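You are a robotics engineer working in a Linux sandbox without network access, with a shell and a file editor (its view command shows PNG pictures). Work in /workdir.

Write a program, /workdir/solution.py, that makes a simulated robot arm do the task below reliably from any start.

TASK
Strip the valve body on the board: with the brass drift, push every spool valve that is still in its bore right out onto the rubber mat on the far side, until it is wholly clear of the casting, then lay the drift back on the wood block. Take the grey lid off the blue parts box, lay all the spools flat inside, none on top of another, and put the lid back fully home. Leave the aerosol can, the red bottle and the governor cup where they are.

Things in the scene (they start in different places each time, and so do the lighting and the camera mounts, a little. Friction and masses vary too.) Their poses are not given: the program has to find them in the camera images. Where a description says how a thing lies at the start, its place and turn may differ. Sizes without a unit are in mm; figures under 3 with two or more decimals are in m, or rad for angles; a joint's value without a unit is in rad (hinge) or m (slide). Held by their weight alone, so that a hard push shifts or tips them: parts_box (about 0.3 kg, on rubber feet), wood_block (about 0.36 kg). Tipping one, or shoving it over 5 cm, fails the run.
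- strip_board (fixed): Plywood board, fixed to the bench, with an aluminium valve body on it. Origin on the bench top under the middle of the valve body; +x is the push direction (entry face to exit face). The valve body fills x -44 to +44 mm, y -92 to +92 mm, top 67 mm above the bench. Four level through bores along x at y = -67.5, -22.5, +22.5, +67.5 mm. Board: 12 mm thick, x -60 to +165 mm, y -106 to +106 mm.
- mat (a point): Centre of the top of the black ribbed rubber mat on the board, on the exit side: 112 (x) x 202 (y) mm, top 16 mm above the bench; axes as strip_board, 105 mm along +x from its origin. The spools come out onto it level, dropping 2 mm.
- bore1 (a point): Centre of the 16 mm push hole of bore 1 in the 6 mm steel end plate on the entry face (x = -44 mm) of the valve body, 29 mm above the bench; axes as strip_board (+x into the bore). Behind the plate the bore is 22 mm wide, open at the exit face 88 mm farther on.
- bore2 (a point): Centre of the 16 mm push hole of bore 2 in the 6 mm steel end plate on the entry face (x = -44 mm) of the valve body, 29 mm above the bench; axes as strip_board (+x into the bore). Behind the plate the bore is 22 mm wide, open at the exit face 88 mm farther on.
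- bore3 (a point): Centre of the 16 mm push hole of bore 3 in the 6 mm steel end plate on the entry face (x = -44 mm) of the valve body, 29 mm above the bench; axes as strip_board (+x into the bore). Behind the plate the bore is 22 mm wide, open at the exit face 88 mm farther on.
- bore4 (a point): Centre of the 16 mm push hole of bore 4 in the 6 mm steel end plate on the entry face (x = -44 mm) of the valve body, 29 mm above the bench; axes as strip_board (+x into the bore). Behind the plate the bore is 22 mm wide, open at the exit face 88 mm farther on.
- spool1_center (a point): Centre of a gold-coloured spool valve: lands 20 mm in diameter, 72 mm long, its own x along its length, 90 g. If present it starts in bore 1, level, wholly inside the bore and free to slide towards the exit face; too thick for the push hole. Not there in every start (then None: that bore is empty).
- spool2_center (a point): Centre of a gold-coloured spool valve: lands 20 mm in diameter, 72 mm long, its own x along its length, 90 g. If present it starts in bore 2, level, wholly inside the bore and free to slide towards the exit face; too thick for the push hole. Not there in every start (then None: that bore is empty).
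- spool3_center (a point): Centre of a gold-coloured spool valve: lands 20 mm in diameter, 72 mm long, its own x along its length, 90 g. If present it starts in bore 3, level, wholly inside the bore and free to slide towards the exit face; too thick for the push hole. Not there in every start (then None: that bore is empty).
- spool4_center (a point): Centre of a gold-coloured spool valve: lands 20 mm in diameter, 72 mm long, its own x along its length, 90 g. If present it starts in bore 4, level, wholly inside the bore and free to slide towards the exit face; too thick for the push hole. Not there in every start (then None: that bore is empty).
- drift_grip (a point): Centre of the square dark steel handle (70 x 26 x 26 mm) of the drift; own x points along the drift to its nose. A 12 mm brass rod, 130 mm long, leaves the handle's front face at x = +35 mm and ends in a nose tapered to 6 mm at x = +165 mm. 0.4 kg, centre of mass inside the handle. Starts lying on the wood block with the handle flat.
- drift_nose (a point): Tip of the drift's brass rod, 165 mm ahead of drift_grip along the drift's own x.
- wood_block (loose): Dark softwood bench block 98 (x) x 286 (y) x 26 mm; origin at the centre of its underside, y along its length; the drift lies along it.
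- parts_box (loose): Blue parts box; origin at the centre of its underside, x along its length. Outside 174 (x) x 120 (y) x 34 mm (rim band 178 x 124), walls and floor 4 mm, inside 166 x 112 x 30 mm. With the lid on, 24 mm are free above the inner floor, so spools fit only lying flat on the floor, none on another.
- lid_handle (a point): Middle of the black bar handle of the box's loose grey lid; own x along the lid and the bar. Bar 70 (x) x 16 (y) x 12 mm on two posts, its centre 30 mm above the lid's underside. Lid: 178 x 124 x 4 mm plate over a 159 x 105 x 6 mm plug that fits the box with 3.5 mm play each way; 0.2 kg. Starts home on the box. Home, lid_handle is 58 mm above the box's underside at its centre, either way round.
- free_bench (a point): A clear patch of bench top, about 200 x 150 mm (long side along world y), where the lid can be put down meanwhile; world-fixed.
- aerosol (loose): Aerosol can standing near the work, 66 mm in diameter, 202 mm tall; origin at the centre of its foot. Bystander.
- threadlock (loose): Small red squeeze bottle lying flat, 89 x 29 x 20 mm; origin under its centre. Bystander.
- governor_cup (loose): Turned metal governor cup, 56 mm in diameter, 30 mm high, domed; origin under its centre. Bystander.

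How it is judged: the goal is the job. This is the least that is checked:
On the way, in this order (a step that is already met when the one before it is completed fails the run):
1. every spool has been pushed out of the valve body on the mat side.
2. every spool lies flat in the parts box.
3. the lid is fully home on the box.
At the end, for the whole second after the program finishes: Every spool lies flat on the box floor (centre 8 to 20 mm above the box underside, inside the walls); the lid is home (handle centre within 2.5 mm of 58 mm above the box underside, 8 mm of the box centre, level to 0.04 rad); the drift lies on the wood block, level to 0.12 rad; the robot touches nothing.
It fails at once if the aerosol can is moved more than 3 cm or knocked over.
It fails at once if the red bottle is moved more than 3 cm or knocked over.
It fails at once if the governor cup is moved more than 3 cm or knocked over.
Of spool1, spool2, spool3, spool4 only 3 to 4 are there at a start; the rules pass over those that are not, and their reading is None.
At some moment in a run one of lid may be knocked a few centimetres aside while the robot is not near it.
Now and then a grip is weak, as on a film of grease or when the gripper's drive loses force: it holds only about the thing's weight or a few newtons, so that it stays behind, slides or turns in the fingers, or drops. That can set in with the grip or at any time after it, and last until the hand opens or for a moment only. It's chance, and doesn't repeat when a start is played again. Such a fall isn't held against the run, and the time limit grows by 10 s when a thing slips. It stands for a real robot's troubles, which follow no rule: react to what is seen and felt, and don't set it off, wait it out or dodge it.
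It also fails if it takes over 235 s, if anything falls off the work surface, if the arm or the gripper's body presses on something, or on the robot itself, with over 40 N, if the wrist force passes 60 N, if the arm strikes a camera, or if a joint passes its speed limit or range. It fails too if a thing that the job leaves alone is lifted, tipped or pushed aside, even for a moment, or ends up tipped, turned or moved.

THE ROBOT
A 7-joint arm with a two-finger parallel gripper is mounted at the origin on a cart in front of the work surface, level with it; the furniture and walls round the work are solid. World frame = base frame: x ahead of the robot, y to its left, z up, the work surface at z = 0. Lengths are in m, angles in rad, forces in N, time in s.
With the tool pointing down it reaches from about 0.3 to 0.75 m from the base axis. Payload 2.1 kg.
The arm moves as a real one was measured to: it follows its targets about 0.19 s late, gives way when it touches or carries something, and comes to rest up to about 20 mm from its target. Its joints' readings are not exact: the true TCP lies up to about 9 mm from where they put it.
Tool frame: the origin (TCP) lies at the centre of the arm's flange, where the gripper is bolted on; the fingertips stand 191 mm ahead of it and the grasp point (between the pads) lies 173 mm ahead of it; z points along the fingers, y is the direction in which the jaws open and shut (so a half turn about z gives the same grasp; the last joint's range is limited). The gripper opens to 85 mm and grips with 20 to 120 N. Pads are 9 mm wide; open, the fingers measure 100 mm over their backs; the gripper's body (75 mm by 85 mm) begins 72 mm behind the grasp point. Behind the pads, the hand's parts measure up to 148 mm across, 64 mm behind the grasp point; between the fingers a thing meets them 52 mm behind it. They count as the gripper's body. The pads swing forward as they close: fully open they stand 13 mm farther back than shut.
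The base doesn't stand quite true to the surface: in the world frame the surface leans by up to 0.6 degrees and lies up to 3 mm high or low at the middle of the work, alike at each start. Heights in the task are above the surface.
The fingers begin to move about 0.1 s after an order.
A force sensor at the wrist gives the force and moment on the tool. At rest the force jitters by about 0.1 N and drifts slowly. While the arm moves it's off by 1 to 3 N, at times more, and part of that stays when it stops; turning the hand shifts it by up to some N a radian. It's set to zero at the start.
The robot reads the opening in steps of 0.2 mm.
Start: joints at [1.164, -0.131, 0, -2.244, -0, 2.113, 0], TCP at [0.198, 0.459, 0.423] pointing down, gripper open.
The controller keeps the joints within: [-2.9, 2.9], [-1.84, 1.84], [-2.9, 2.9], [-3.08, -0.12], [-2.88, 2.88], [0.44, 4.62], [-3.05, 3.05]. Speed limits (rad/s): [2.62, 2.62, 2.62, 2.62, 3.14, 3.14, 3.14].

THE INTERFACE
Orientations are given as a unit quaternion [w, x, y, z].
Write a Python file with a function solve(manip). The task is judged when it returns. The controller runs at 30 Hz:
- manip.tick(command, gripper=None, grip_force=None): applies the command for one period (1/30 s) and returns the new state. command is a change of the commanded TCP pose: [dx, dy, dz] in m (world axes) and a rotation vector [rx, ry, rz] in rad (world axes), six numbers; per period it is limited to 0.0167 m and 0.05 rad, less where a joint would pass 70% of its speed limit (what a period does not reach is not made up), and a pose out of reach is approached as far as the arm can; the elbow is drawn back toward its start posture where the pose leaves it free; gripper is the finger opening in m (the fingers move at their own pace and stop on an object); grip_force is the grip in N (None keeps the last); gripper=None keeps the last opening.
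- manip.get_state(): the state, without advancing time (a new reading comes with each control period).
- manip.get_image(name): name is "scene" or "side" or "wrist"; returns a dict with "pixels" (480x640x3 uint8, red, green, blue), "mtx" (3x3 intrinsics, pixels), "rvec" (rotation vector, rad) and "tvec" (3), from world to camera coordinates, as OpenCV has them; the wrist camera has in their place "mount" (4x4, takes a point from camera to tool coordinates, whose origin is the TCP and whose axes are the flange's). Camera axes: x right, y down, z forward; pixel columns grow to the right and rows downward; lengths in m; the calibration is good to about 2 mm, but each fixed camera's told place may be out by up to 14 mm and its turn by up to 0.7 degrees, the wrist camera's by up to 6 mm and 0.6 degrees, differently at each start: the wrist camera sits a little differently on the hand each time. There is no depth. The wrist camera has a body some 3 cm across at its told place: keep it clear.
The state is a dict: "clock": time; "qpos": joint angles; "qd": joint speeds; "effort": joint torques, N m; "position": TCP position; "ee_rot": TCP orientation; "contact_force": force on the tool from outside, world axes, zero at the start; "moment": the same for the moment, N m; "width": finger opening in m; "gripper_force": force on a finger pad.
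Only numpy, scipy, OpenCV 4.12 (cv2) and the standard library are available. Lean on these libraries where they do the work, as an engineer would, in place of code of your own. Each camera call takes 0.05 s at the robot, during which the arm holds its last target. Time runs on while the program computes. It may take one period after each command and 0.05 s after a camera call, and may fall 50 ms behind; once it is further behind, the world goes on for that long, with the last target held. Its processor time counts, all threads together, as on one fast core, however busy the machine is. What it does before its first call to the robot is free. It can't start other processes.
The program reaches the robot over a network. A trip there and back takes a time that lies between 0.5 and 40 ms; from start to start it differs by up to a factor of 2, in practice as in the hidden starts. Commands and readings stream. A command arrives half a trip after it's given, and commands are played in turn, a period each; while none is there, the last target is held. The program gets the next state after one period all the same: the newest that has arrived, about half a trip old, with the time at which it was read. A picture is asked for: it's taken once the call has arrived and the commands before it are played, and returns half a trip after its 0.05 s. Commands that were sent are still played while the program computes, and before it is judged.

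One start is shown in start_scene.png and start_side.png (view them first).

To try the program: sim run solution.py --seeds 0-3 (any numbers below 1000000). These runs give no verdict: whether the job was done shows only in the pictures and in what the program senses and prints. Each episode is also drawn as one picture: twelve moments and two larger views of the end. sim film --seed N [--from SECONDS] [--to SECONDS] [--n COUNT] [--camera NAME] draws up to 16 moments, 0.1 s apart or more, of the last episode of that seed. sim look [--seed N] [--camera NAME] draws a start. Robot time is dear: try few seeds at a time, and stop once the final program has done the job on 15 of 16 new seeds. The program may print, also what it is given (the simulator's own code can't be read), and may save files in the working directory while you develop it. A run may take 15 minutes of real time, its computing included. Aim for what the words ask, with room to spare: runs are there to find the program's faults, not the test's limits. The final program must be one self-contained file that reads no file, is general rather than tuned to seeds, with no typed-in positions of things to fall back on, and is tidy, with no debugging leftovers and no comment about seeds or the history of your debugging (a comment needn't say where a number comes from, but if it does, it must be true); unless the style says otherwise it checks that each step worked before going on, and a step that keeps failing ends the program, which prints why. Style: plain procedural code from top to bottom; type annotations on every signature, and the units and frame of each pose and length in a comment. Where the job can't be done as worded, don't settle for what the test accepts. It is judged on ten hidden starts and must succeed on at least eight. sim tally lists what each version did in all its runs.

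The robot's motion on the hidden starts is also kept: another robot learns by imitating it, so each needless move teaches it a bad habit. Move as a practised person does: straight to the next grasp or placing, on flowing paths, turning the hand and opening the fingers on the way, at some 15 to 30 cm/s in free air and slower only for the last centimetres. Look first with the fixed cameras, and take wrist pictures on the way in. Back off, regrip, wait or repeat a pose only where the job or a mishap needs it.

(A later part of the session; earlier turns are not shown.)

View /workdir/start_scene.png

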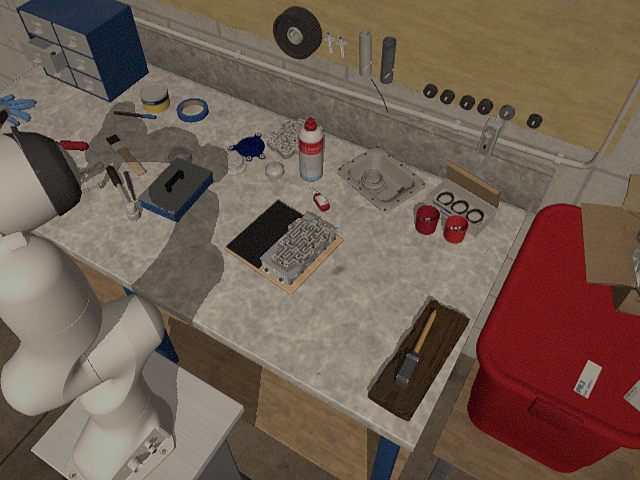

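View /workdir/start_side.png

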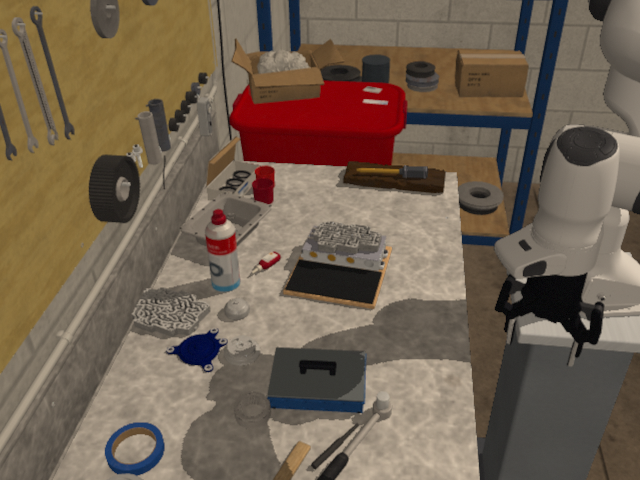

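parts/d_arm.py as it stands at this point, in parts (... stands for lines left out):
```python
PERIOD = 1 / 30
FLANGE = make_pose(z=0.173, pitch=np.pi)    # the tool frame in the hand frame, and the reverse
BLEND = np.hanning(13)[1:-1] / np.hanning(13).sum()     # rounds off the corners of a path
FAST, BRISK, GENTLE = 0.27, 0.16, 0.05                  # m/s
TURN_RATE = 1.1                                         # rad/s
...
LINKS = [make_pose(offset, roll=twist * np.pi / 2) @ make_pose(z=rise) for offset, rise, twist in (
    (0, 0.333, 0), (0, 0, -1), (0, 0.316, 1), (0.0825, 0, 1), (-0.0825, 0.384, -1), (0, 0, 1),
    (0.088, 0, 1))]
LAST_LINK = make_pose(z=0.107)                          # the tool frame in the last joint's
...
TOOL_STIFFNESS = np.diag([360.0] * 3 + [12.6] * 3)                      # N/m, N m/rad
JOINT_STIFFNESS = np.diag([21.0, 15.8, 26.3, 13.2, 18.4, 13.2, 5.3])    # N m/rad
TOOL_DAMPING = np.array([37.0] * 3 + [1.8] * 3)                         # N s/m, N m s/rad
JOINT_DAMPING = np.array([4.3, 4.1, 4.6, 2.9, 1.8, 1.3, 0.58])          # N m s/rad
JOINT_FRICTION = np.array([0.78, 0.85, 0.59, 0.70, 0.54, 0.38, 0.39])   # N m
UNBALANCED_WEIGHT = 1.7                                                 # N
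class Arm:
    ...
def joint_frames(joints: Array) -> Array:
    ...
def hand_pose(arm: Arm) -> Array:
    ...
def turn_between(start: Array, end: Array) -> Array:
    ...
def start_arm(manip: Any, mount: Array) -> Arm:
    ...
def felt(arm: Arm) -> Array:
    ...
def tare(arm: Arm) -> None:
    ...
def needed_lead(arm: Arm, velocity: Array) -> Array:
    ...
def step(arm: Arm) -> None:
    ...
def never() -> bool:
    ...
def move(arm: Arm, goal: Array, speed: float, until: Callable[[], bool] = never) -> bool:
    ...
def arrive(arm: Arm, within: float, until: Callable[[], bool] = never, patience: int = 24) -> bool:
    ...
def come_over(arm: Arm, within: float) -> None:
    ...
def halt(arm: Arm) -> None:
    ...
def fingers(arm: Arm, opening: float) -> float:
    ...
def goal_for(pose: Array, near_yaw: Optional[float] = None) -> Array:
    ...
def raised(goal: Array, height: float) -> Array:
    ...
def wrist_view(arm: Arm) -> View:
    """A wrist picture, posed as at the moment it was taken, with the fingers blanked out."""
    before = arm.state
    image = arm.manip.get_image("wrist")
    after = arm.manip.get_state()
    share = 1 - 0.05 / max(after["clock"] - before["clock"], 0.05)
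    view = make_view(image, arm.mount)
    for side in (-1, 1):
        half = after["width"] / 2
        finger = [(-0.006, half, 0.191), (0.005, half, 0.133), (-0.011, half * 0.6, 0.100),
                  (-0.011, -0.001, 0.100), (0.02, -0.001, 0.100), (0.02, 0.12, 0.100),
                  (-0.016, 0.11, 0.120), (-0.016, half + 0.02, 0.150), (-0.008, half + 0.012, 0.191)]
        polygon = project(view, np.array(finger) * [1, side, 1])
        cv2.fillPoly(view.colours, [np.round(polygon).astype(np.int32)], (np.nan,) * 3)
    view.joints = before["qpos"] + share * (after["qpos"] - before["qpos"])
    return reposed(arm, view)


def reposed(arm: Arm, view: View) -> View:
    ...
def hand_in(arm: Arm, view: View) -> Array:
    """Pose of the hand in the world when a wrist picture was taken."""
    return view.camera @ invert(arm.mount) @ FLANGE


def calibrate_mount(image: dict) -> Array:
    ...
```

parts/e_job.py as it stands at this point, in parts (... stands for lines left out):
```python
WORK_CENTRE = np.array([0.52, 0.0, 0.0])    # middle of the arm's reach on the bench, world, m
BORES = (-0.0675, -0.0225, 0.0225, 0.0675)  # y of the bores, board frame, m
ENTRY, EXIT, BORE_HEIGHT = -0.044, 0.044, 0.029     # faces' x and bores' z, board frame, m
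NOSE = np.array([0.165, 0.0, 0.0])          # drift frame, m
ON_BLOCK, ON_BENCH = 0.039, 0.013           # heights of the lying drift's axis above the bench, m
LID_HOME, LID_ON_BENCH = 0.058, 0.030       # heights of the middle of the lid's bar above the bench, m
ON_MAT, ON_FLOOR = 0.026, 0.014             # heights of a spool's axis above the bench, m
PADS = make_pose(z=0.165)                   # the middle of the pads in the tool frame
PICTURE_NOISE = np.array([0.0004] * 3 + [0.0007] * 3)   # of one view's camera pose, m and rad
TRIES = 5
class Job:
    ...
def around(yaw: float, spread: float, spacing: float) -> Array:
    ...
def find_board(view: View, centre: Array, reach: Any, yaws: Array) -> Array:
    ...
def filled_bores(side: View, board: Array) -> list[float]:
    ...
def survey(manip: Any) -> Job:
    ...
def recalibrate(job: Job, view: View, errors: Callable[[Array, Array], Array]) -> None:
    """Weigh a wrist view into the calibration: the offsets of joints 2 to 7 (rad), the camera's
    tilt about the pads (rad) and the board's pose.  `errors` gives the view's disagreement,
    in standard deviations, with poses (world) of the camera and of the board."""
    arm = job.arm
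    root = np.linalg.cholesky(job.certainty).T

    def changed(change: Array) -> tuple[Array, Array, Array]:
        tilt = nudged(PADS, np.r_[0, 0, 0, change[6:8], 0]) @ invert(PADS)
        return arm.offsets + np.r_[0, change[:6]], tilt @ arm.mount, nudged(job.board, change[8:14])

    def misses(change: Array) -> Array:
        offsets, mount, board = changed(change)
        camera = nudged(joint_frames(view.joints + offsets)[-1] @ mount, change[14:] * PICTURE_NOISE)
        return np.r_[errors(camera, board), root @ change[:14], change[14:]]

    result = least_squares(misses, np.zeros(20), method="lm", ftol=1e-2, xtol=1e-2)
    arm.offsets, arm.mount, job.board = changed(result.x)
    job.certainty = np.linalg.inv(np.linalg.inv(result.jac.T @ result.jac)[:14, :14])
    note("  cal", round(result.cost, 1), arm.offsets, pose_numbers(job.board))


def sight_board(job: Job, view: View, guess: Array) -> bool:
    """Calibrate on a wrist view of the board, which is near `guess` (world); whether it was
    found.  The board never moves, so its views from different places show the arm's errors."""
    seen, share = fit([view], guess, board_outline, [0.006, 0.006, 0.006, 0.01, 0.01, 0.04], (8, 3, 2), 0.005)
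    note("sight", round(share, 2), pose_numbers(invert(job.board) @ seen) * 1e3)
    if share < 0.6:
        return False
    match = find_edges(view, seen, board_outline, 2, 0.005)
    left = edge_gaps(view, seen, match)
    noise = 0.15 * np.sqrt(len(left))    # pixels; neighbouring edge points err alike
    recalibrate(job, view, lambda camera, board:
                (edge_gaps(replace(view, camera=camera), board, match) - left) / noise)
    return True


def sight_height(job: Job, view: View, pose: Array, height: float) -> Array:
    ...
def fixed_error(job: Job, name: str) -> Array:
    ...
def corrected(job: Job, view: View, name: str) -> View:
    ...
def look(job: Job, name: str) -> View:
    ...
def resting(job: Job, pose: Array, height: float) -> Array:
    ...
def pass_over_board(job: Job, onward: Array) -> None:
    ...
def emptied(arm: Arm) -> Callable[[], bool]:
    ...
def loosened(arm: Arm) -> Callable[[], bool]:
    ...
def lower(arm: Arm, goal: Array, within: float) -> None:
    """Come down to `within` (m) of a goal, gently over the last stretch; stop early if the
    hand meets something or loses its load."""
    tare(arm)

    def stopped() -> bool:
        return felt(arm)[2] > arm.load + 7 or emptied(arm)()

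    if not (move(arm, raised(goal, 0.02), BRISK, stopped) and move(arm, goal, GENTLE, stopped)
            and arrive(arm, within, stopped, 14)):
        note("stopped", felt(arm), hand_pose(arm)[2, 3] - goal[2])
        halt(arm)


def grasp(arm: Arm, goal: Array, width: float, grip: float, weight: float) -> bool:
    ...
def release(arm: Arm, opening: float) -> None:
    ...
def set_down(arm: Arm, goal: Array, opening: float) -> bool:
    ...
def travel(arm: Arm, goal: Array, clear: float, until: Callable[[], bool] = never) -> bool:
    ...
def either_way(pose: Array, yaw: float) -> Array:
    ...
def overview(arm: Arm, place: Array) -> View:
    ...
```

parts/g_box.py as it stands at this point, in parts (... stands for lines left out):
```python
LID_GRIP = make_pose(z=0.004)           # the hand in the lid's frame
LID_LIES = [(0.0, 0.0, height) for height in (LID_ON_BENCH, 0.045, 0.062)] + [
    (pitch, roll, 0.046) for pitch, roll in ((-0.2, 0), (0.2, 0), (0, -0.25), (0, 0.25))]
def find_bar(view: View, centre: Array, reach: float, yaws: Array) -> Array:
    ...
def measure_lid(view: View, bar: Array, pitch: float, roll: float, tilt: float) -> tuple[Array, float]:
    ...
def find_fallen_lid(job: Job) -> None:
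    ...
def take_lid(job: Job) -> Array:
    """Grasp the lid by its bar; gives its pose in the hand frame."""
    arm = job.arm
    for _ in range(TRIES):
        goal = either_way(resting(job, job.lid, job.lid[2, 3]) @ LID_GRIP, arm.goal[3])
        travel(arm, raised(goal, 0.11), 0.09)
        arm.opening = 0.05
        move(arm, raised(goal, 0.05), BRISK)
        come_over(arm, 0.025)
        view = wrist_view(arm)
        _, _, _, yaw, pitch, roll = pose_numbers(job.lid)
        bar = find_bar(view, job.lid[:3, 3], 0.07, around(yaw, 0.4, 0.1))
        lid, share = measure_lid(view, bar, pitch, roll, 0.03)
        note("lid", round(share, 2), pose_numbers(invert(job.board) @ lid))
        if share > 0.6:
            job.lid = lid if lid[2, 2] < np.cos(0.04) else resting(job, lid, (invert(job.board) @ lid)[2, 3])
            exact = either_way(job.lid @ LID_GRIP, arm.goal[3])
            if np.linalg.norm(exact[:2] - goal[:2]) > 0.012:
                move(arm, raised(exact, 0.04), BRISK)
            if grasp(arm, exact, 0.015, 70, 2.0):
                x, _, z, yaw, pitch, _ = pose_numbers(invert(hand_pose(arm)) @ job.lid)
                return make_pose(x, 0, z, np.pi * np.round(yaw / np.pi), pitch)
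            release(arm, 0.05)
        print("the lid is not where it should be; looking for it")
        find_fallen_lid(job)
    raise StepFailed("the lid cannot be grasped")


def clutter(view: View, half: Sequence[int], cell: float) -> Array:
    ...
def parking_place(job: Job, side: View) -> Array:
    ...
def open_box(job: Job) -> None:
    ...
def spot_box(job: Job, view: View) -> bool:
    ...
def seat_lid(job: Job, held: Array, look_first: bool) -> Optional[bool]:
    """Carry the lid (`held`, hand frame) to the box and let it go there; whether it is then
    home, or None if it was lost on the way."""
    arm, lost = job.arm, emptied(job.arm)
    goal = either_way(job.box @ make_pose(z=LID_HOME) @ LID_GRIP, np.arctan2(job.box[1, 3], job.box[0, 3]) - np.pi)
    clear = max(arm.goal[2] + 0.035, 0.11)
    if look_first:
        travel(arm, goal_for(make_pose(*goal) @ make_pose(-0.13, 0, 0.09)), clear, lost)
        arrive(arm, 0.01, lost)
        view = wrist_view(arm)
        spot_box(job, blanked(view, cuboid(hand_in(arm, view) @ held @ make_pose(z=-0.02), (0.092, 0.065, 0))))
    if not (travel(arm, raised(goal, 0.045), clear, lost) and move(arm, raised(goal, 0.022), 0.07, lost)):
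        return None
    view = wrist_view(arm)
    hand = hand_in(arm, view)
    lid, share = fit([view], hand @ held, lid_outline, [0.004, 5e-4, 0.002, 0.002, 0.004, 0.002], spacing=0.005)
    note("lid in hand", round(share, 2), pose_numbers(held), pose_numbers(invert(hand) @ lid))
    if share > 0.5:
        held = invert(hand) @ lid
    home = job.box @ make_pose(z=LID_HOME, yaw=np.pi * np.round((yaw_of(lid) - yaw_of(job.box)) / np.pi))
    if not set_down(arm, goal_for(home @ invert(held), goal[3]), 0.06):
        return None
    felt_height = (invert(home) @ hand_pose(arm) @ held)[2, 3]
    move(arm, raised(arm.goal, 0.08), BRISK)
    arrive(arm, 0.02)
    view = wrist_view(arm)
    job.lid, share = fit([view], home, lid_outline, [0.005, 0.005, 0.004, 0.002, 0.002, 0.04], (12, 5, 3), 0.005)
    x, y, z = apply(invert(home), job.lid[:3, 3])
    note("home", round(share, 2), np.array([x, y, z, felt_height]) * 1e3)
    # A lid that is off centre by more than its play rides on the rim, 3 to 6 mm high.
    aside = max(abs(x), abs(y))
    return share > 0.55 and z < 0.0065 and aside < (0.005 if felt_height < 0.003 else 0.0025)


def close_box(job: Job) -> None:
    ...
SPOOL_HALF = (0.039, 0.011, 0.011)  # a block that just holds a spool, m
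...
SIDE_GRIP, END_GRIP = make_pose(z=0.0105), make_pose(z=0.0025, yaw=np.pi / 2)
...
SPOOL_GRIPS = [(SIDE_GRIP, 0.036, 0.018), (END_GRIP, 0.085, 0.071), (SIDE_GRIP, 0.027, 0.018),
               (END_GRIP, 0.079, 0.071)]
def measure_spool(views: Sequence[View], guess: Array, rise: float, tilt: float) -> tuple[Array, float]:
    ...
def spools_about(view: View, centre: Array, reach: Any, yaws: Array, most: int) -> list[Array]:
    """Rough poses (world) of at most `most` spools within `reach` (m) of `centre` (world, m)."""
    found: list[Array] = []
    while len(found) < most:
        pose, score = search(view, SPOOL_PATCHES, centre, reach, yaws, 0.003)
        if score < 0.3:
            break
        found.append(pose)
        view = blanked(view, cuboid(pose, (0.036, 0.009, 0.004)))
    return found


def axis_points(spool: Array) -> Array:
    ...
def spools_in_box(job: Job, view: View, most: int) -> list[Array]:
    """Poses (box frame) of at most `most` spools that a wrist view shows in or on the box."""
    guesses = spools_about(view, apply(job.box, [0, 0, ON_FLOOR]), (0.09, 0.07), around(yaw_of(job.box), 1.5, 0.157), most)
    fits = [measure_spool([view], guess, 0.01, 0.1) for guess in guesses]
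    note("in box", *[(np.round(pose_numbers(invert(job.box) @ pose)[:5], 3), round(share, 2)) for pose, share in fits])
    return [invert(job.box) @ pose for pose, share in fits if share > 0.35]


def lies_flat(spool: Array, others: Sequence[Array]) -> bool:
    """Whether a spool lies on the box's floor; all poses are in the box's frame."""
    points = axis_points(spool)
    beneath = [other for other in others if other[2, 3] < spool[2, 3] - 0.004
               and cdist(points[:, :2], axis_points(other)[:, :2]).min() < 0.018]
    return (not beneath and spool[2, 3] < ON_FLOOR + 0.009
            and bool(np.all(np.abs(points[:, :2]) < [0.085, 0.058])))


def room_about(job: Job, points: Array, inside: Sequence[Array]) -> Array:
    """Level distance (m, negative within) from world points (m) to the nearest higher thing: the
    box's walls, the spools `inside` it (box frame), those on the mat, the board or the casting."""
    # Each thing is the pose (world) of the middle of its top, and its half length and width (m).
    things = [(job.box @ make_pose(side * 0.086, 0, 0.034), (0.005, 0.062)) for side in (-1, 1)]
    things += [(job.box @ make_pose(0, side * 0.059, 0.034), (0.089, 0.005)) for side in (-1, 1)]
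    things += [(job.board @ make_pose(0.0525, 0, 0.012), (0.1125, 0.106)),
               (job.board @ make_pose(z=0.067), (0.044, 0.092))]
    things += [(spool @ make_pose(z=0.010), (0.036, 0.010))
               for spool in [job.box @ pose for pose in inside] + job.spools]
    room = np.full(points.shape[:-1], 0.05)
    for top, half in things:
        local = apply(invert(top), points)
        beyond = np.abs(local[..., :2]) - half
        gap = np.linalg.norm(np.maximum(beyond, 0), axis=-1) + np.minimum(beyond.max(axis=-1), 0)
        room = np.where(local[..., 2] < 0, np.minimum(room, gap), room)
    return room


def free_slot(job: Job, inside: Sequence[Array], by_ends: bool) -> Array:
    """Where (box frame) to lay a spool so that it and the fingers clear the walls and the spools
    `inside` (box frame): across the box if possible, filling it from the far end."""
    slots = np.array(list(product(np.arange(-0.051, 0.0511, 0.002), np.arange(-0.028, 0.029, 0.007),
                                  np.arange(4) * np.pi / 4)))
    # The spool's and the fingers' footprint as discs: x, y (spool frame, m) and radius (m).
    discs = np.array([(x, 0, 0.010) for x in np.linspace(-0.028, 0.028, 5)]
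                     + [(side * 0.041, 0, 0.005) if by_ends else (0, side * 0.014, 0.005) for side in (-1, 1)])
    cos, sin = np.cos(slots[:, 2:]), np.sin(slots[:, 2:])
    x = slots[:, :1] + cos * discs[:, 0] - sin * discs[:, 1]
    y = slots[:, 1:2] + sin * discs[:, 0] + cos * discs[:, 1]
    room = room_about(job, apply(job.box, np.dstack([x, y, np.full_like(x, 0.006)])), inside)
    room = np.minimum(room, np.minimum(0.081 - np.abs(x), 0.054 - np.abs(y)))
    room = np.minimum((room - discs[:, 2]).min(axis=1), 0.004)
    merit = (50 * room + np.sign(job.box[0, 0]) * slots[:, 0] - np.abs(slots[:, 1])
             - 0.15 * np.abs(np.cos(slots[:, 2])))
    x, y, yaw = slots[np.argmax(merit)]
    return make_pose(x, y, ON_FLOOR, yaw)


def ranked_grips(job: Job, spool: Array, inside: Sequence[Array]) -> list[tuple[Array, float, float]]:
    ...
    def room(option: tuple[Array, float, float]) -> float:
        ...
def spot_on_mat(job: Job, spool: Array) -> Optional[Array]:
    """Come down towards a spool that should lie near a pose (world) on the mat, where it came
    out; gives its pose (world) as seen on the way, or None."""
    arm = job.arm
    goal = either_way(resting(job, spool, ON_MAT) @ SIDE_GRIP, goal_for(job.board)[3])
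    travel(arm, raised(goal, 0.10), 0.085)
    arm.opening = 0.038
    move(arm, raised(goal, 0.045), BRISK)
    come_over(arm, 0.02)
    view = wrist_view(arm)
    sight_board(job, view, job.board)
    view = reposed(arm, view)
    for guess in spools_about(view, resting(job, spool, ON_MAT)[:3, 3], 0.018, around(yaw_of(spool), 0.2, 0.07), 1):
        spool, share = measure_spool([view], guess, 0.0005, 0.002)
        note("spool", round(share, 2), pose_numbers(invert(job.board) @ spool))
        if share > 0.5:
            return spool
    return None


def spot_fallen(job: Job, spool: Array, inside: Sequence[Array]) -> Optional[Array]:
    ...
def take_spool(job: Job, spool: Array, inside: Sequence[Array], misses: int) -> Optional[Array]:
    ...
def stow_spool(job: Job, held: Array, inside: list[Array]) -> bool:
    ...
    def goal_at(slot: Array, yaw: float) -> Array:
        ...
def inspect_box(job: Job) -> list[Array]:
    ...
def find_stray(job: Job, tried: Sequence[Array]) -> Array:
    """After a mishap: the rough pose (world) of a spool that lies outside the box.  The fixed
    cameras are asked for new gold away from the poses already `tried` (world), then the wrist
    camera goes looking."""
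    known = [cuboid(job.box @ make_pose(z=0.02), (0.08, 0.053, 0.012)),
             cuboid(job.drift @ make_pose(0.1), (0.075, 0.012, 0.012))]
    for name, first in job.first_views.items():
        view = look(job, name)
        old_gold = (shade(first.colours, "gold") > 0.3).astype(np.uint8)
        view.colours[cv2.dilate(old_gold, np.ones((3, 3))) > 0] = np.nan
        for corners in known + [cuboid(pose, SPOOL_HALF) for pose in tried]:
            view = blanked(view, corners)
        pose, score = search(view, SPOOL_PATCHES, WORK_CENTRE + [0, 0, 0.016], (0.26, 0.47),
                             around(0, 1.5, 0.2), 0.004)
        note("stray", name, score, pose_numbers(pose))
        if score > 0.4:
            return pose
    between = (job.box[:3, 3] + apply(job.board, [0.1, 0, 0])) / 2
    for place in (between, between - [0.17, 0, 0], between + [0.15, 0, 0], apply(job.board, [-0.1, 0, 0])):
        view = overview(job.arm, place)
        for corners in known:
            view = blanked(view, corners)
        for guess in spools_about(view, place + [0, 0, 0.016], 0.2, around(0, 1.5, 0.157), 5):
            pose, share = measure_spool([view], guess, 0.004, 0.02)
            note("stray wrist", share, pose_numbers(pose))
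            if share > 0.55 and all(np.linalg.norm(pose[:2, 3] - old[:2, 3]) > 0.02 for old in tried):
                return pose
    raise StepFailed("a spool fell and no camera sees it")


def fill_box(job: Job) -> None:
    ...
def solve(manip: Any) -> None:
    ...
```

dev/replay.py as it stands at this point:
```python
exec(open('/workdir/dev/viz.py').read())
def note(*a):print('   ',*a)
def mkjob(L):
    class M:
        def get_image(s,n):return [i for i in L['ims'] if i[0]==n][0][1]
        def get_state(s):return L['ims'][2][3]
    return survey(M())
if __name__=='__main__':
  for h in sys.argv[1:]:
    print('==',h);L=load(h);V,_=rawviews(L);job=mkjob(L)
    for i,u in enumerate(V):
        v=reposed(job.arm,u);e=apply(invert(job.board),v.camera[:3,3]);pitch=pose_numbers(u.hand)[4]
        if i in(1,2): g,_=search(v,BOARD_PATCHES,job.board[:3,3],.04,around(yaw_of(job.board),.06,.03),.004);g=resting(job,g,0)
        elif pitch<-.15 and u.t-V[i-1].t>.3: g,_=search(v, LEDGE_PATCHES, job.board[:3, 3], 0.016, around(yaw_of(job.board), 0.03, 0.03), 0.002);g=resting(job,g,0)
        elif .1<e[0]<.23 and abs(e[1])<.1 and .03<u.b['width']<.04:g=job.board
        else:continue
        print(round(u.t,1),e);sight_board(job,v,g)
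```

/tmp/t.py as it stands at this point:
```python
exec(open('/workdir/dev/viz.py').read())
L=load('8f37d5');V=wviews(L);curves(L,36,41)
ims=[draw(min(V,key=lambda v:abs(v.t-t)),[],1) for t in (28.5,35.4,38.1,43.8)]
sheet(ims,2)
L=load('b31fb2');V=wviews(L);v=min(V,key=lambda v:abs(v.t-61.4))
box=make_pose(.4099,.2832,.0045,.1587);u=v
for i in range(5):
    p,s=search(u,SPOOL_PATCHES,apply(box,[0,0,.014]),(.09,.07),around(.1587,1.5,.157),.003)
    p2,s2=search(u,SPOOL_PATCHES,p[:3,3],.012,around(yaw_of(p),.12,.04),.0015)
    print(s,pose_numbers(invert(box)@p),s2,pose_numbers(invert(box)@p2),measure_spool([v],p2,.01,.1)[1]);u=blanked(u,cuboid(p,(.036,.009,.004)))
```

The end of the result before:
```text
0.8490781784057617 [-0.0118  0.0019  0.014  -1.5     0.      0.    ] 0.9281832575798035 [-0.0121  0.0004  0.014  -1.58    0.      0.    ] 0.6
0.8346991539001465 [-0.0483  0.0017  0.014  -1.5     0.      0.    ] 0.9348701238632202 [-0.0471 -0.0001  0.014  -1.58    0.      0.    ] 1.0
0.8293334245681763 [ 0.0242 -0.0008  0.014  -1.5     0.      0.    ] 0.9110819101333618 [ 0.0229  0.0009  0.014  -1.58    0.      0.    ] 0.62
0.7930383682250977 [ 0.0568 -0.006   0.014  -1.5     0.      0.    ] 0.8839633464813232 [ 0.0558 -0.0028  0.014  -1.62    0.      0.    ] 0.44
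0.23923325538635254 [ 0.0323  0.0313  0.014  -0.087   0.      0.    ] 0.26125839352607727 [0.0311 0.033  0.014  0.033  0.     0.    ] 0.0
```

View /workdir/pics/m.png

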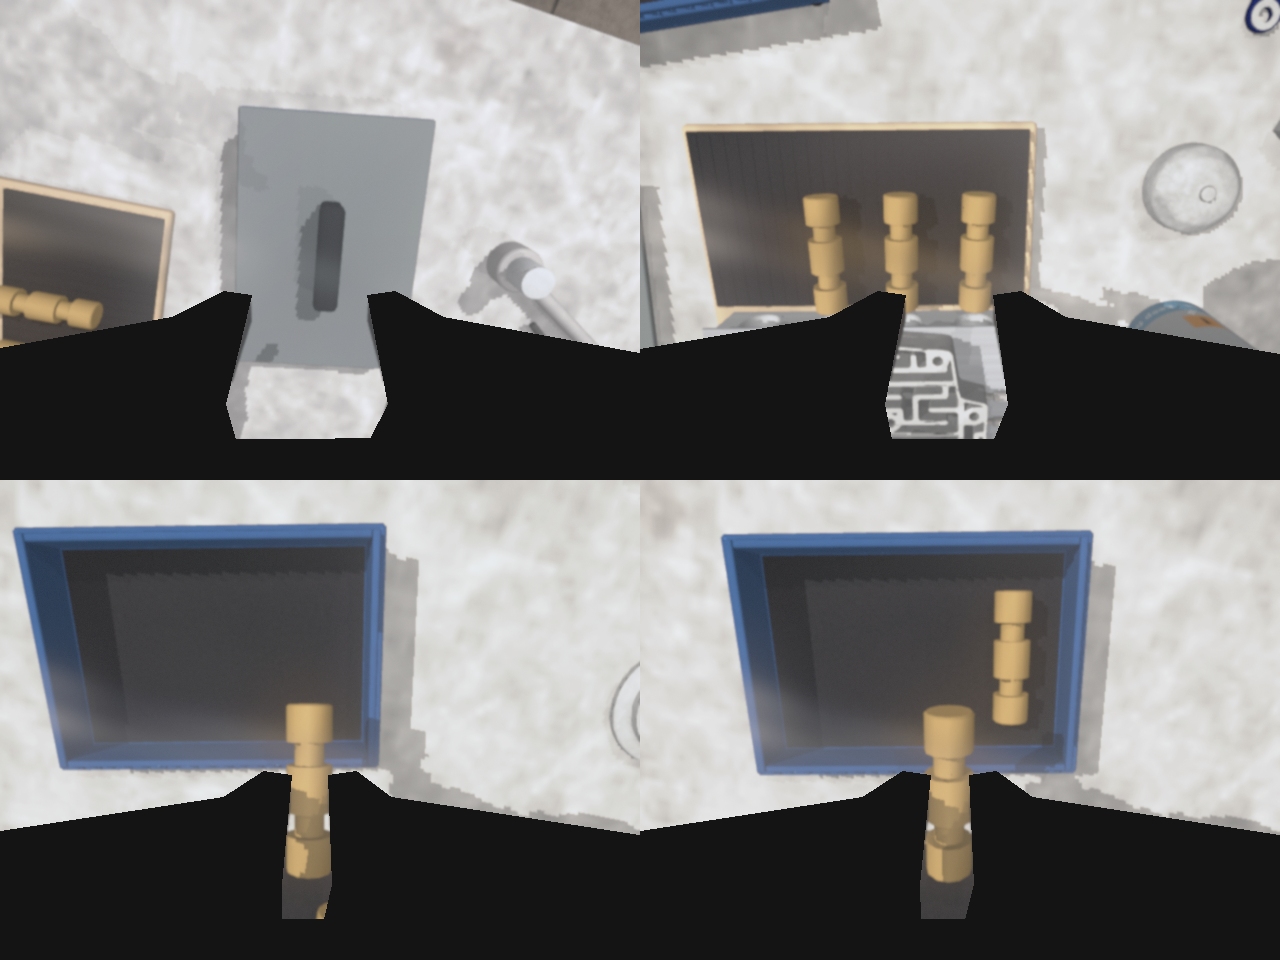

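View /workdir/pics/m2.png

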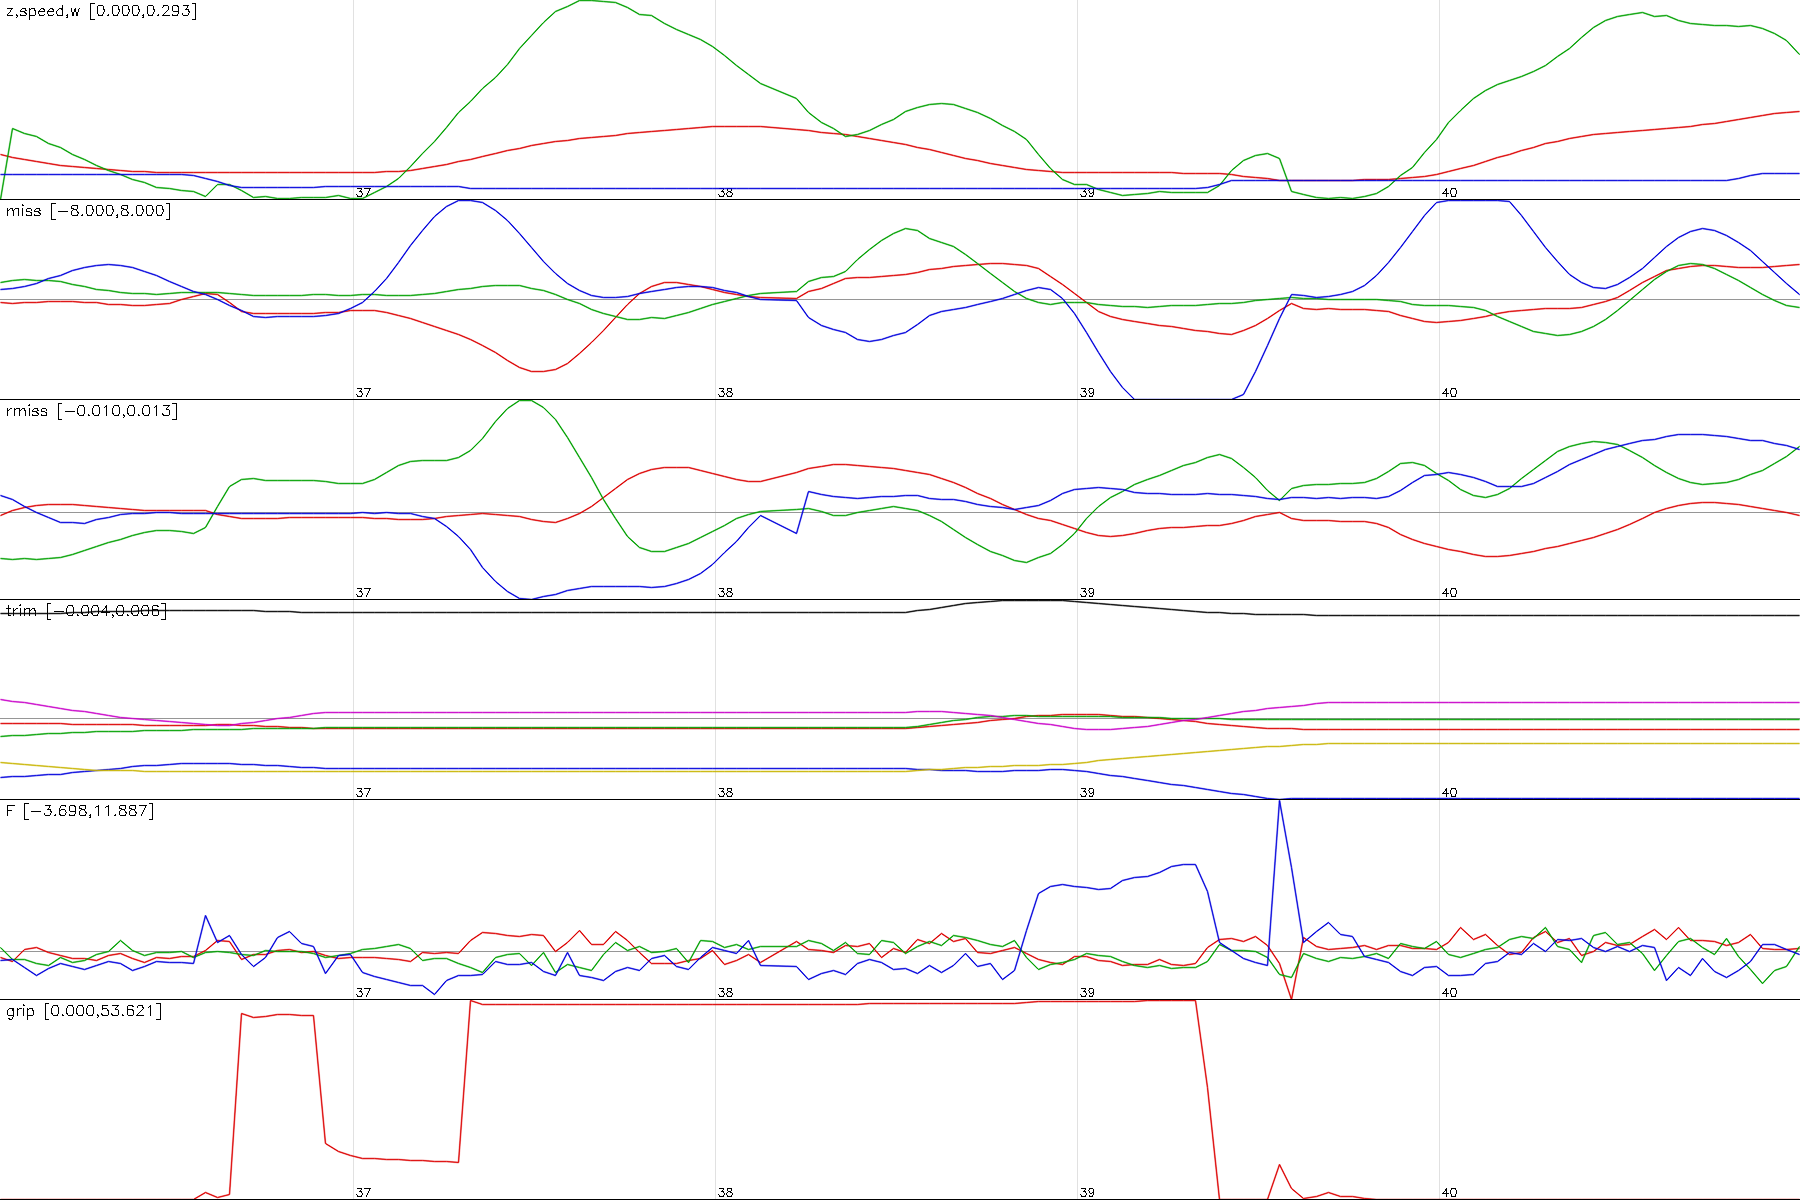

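```bash
cd /workdir; export OPENBLAS_NUM_THREADS=1; python3 - <<'E'
exec(open('dev/ed.py').read())
ed('b_vision.py',"when a wrist picture was taken\n","when a wrist picture was taken\n    speed: float = 0.0                  # of the hand at that moment, m/s\n")
ed('d_arm.py','''    return reposed(arm, view)


def reposed''','''    onward = joint_frames(view.joints + PERIOD * after["qd"])[-1] - joint_frames(view.joints)[-1]
    view.speed = np.linalg.norm(onward[:3, 3]) / PERIOD
    return reposed(arm, view)


def reposed''')
ed('e_job.py','change[14:] * PICTURE_NOISE)','change[14:] * noise)','''    root = np.linalg.cholesky(job.certainty).T
''','''    root = np.linalg.cholesky(job.certainty).T
    noise = PICTURE_NOISE + np.repeat([PICTURE_JITTER * view.speed, 0], 3)
''','TRIES = 5','PICTURE_JITTER = 0.003                                  # of the moment it was taken, s\nTRIES = 5','(8, 3, 2), 0.005)','(11, 3, 2), 0.005)',
'''    if not (move(arm, raised(goal, 0.02), BRISK, stopped) and move(arm, goal, GENTLE, stopped)
            and arrive(arm, within, stopped, 14)):''','''    if not (move(arm, raised(goal, 0.02), BRISK, stopped) and move(arm, goal, GENTLE, stopped)
            and arrive(arm, within, stopped, 14) and hand_pose(arm)[2, 3] < goal[2] + 0.006):''')
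ed('g_box.py','np.cos(0.04)','np.cos(0.08)',
'''        if score < 0.3:
            break
        found.append(pose)
''','''        if score < 0.4:
            break
        pose, _ = search(view, SPOOL_PATCHES, pose[:3, 3], 0.009, around(yaw_of(pose), 0.12, 0.04), 0.0015)
        found.append(pose)
''',
'''    return [invert(job.box) @ pose for pose, share in fits if share > 0.35]''','''    return [invert(job.box) @ (pose if share > 0.5 else guess) for guess, (pose, share) in zip(guesses, fits)]''',
('def lies_flat','def room_about'),'''def lies_flat(spool: Array, others: Sequence[Array]) -> bool:
    """Whether a spool lies on the box's floor; all poses are in the box's frame."""
    points = axis_points(spool)
    beneath = [other for other in others if other[2, 3] < spool[2, 3]
               and cdist(points[2:-2, :2], axis_points(other)[2:-2, :2]).min() < 0.0165]
    return (not beneath and spool[2, 3] < ON_FLOOR + 0.013
            and bool(np.all(np.abs(points[:, :2]) < [0.086, 0.059])))


''',
'np.arange(-0.051, 0.0511, 0.002)','np.arange(-0.049, 0.05, 0.001)','.min(axis=1), 0.004)','.min(axis=1), 0.003)',
'''        if share > 0.5:
            return spool
    return None
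''','''        return spool if share > 0.5 else guess
    return None
''',
'cuboid(job.drift @ make_pose(0.1), (0.075, 0.012, 0.012))]','cuboid(job.block @ make_pose(z=0.024), (0.055, 0.15, 0.024))]')
E
cat > /tmp/t.py <<'E'
exec(open('/workdir/dev/replay.py').read().split("if __name__")[0])
C=[]
def note(*a):
    if a[0]=='  cal':C.append(a[1])
    if a[0]=='sight' and a[1]<.8:print('low',a)
for h in 'b31fb2 8f37d5 b1feb7 cd2bca de199a bebca3 6fe5d1 f6c592 7b06c1'.split():
  L=load(h);V,_=rawviews(L)
  for PICTURE_JITTER in (0,.003,.008):
    job=mkjob(L);C.clear();hole=None
    # joints at the first push picture
    for i,u in enumerate(V):
        v=reposed(job.arm,u);e=apply(invert(job.board),v.camera[:3,3]);pitch=pose_numbers(u.hand)[4]
        if i in(1,2): g,_=search(v,BOARD_PATCHES,job.board[:3,3],.04,around(yaw_of(job.board),.06,.03),.004);g=resting(job,g,0)
        elif pitch<-.2 and e[0]<0 and e[2]>.29: g,_=search(v, LEDGE_PATCHES, job.board[:3, 3], 0.016, around(yaw_of(job.board), 0.03, 0.03), 0.002);g=resting(job,g,0);k=i+1
        elif .1<e[0]<.23 and abs(e[1])<.1 and .03<u.b['width']<.04:g=job.board
        else:continue
        sight_board(job,v,g)
        if i>2 and e[0]<0: hole=apply(invert(job.board)@hand_in(job.arm,reposed(job.arm,V[k])),[.147,0,-.009])
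    fin=apply(invert(job.board)@hand_in(job.arm,reposed(job.arm,V[k])),[.147,0,-.009])
    print(h,PICTURE_JITTER,C,(hole-fin)*1e3,hole*1e3)
E
python3 /tmp/t.py | sed 's/np.float64//g'
```

```text
low ('sight', 0.79, array([ 5.759 ,  1.0103, -0.5479,  4.6993,  4.1684, -3.5885]))
b31fb2 0 [(0.6), (21.4), (4.8), (13.2), (5.6), (3.3), (2.2)] [ 1.8872 -0.2934  0.5716] [-56.8641  68.8896  37.789 ]
low ('sight', 0.79, array([ 4.0489,  0.1668,  0.1233,  4.8239,  2.9197, -5.0354]))
low ('sight', 0.77, array([-0.4229,  0.2259,  1.3934,  1.4458, -3.4309,  0.0013]))
b31fb2 0.003 [(0.6), (9.4), (5.4), (4.9), (2.3), (1.7), (1.7)] [ 1.0485 -0.2806  0.7169] [-56.7988  69.6453  37.5928]
low ('sight', 0.79, array([ 1.8645, -0.9826,  0.838 ,  4.6484,  3.3326, -4.9593]))
low ('sight', 0.78, array([-0.4976,  0.1578,  1.1916,  1.5214, -4.5085,  0.3928]))
b31fb2 0.008 [(0.6), (3.5), (4.6), (1.7), (1.2), (0.8), (0.9)] [ 0.2108 -0.4868  0.8957] [-56.9138  69.9102  37.5664]
8f37d5 0 [(0.3), (5.2), (2.1), (1.6), (0.4), (0.1)] [-0.0864 -0.396   0.1739] [-55.9903  22.0714  36.3553]
8f37d5 0.003 [(0.3), (4.2), (2.2), (1.0), (0.1), (0.1)] [-0.2437 -0.1595  0.19  ] [-56.1806  22.5512  36.2334]
8f37d5 0.008 [(0.3), (3.2), (2.6), (0.9), (0.1), (0.1)] [-0.2338 -0.2414  0.3855] [-56.0211  22.7492  36.2849]
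b1feb7 0 [(0.6), (7.2), (2.5), (2.3), (1.6), (1.3), (0.9)] [ 0.5335  0.3747 -0.3814] [-60.4474 -65.2979  34.7868]
b1feb7 0.003 [(0.6), (4.3), (2.1), (1.5), (1.0), (0.6), (0.9)] [ 0.3602 -0.0863 -0.3572] [-60.2476 -65.5428  34.8014]
b1feb7 0.008 [(0.6), (2.6), (2.2), (1.4), (0.9), (0.4), (0.9)] [ 0.1427 -0.471  -0.3976] [-60.1429 -65.7506  34.6662]
cd2bca 0 [(0.7), (3.0), (0.9), (1.1), (0.3), (0.5), (0.8)] [ 0.418   0.2669 -0.0806] [-58.1036  70.2809  34.3643]
cd2bca 0.003 [(0.7), (1.5), (2.0), (0.3), (0.1), (0.3), (0.5)] [ 0.1713  0.063  -0.0292] [-58.0354  70.2345  34.434 ]
cd2bca 0.008 [(0.7), (0.6), (2.4), (0.2), (0.1), (0.2), (0.4)] [-0.0415 -0.1631  0.0801] [-57.8139  70.335   34.4592]
de199a 0 [(0.2), (3.8), (3.0), (0.2), (0.8), (0.9)] [0.0793 0.0171 0.2624] [-55.8057  25.2974  34.1066]
de199a 0.003 [(0.2), (2.0), (2.9), (0.2), (0.4), (0.5)] [-0.1918  0.0332  0.2117] [-55.8537  25.6288  34.0143]
de199a 0.008 [(0.2), (0.8), (2.9), (0.3), (0.2), (0.3)] [-0.384  -0.1936  0.3186] [-55.6523  25.589   34.004 ]
bebca3 0 [(0.4), (7.5), (1.6), (2.2), (0.3), (0.8), (0.9)] [-0.2523  0.3927  0.6062] [-57.2832  68.4871  34.1069]
bebca3 0.003 [(0.4), (3.8), (1.7), (1.2), (0.3), (0.5), (0.6)] [-0.5319  0.2628  0.5758] [-56.9396  68.6985  34.3291]
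bebca3 0.008 [(0.4), (1.8), (2.2), (0.7), (0.2), (0.3), (0.3)] [-0.8247  0.0635  0.4881] [-56.6544  68.9026  34.4088]
6fe5d1 0 [(0.6), (4.5), (5.6), (1.6), (0.4), (0.8)] [-1.1668  0.7349 -0.1981] [-53.3515 -66.2658  37.0553]
6fe5d1 0.003 [(0.6), (1.8), (2.8), (1.5), (0.4), (0.5)] [-1.207   0.3804  0.3318] [-53.0872 -66.4891  37.2698]
6fe5d1 0.008 [(0.6), (0.6), (2.4), (0.9), (0.3), (0.3)] [-1.2092 -0.067   0.3953] [-52.9443 -66.3639  37.3583]
low ('sight', 0.78, array([-16.6549, -19.1394,   4.0263,   9.8982,  -0.8299,  -7.2266]))
f6c592 0 [(0.5), (2.5), (0.9), (0.5), (0.3), (0.7), (1.3)] [0.0658 0.8163 0.0905] [-55.1984  70.1415  37.013 ]
low ('sight', 0.78, array([-16.6549, -19.1394,   4.0263,   9.8982,  -0.8299,  -7.2266]))
f6c592 0.003 [(0.5), (1.4), (1.2), (0.2), (0.2), (0.3), (0.8)] [-0.1319  0.6454 -0.0941] [-55.1242  70.3801  36.9221]
low ('sight', 0.78, array([-16.6549, -19.1394,   4.0263,   9.8982,  -0.8299,  -7.2266]))
f6c592 0.008 [(0.5), (0.6), (1.6), (0.1), (0.1), (0.2), (0.6)] [-0.2457  0.3658 -0.0064] [-54.9391  70.4386  37.0091]
7b06c1 0 [(0.3), (2.4), (1.4), (0.6), (0.1), (0.2), (0.7)] [-0.3141  0.3787  0.1242] [-52.6291  67.4128  33.8291]
7b06c1 0.003 [(0.3), (1.4), (2.0), (0.4), (0.1), (0.1), (0.5)] [-0.4427  0.2162  0.1714] [-52.6186  67.4139  33.9086]
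7b06c1 0.008 [(0.3), (0.6), (2.3), (0.3), (0.1), (0.1), (0.4)] [-0.5277 -0.133   0.3002] [-52.4593  67.242   34.0593]
```

```bash
cd /workdir; export OPENBLAS_NUM_THREADS=1; python3 - <<'E'
exec(open('dev/ed.py').read())
ed('e_job.py','PICTURE_JITTER = 0.003','PICTURE_JITTER = 0.005')
ed('g_box.py','np.arange(-0.049, 0.05, 0.001)','np.arange(-0.049, 0.05, 0.002)')
exec(open('/workdir/dev/viz.py').read())
L=load('cd2bca');T=L['ticks'];t=np.array([k[0]['clock'] for k in T])
H=[joint_frames(k[0]['qpos']+k[6])[-1]@FLANGE for k in T];p=np.array([h[:3,3] for h in H])
sp=np.array([np.linalg.norm(((joint_frames(k[0]['qpos']+.01*k[0]['qd'])[-1]@FLANGE)-(joint_frames(k[0]['qpos'])[-1]@FLANGE))[:3,3])*100 for k in T])
w=np.array([k[0]['width'] for k in T]);ims=[]
for a in (0,24,48):
    m=(t>=a)&(t<a+24);plot(t[m],[('z,speed,w',np.c_[p[m,2],sp[m],w[m]]),('yaw',np.c_[[k[1][3] for k in T]][m])],'/tmp/a.png',H=250);ims.append(cv2.imread('/tmp/a.png'))
sheet(ims,1)
E
```

View /workdir/pics/m.png

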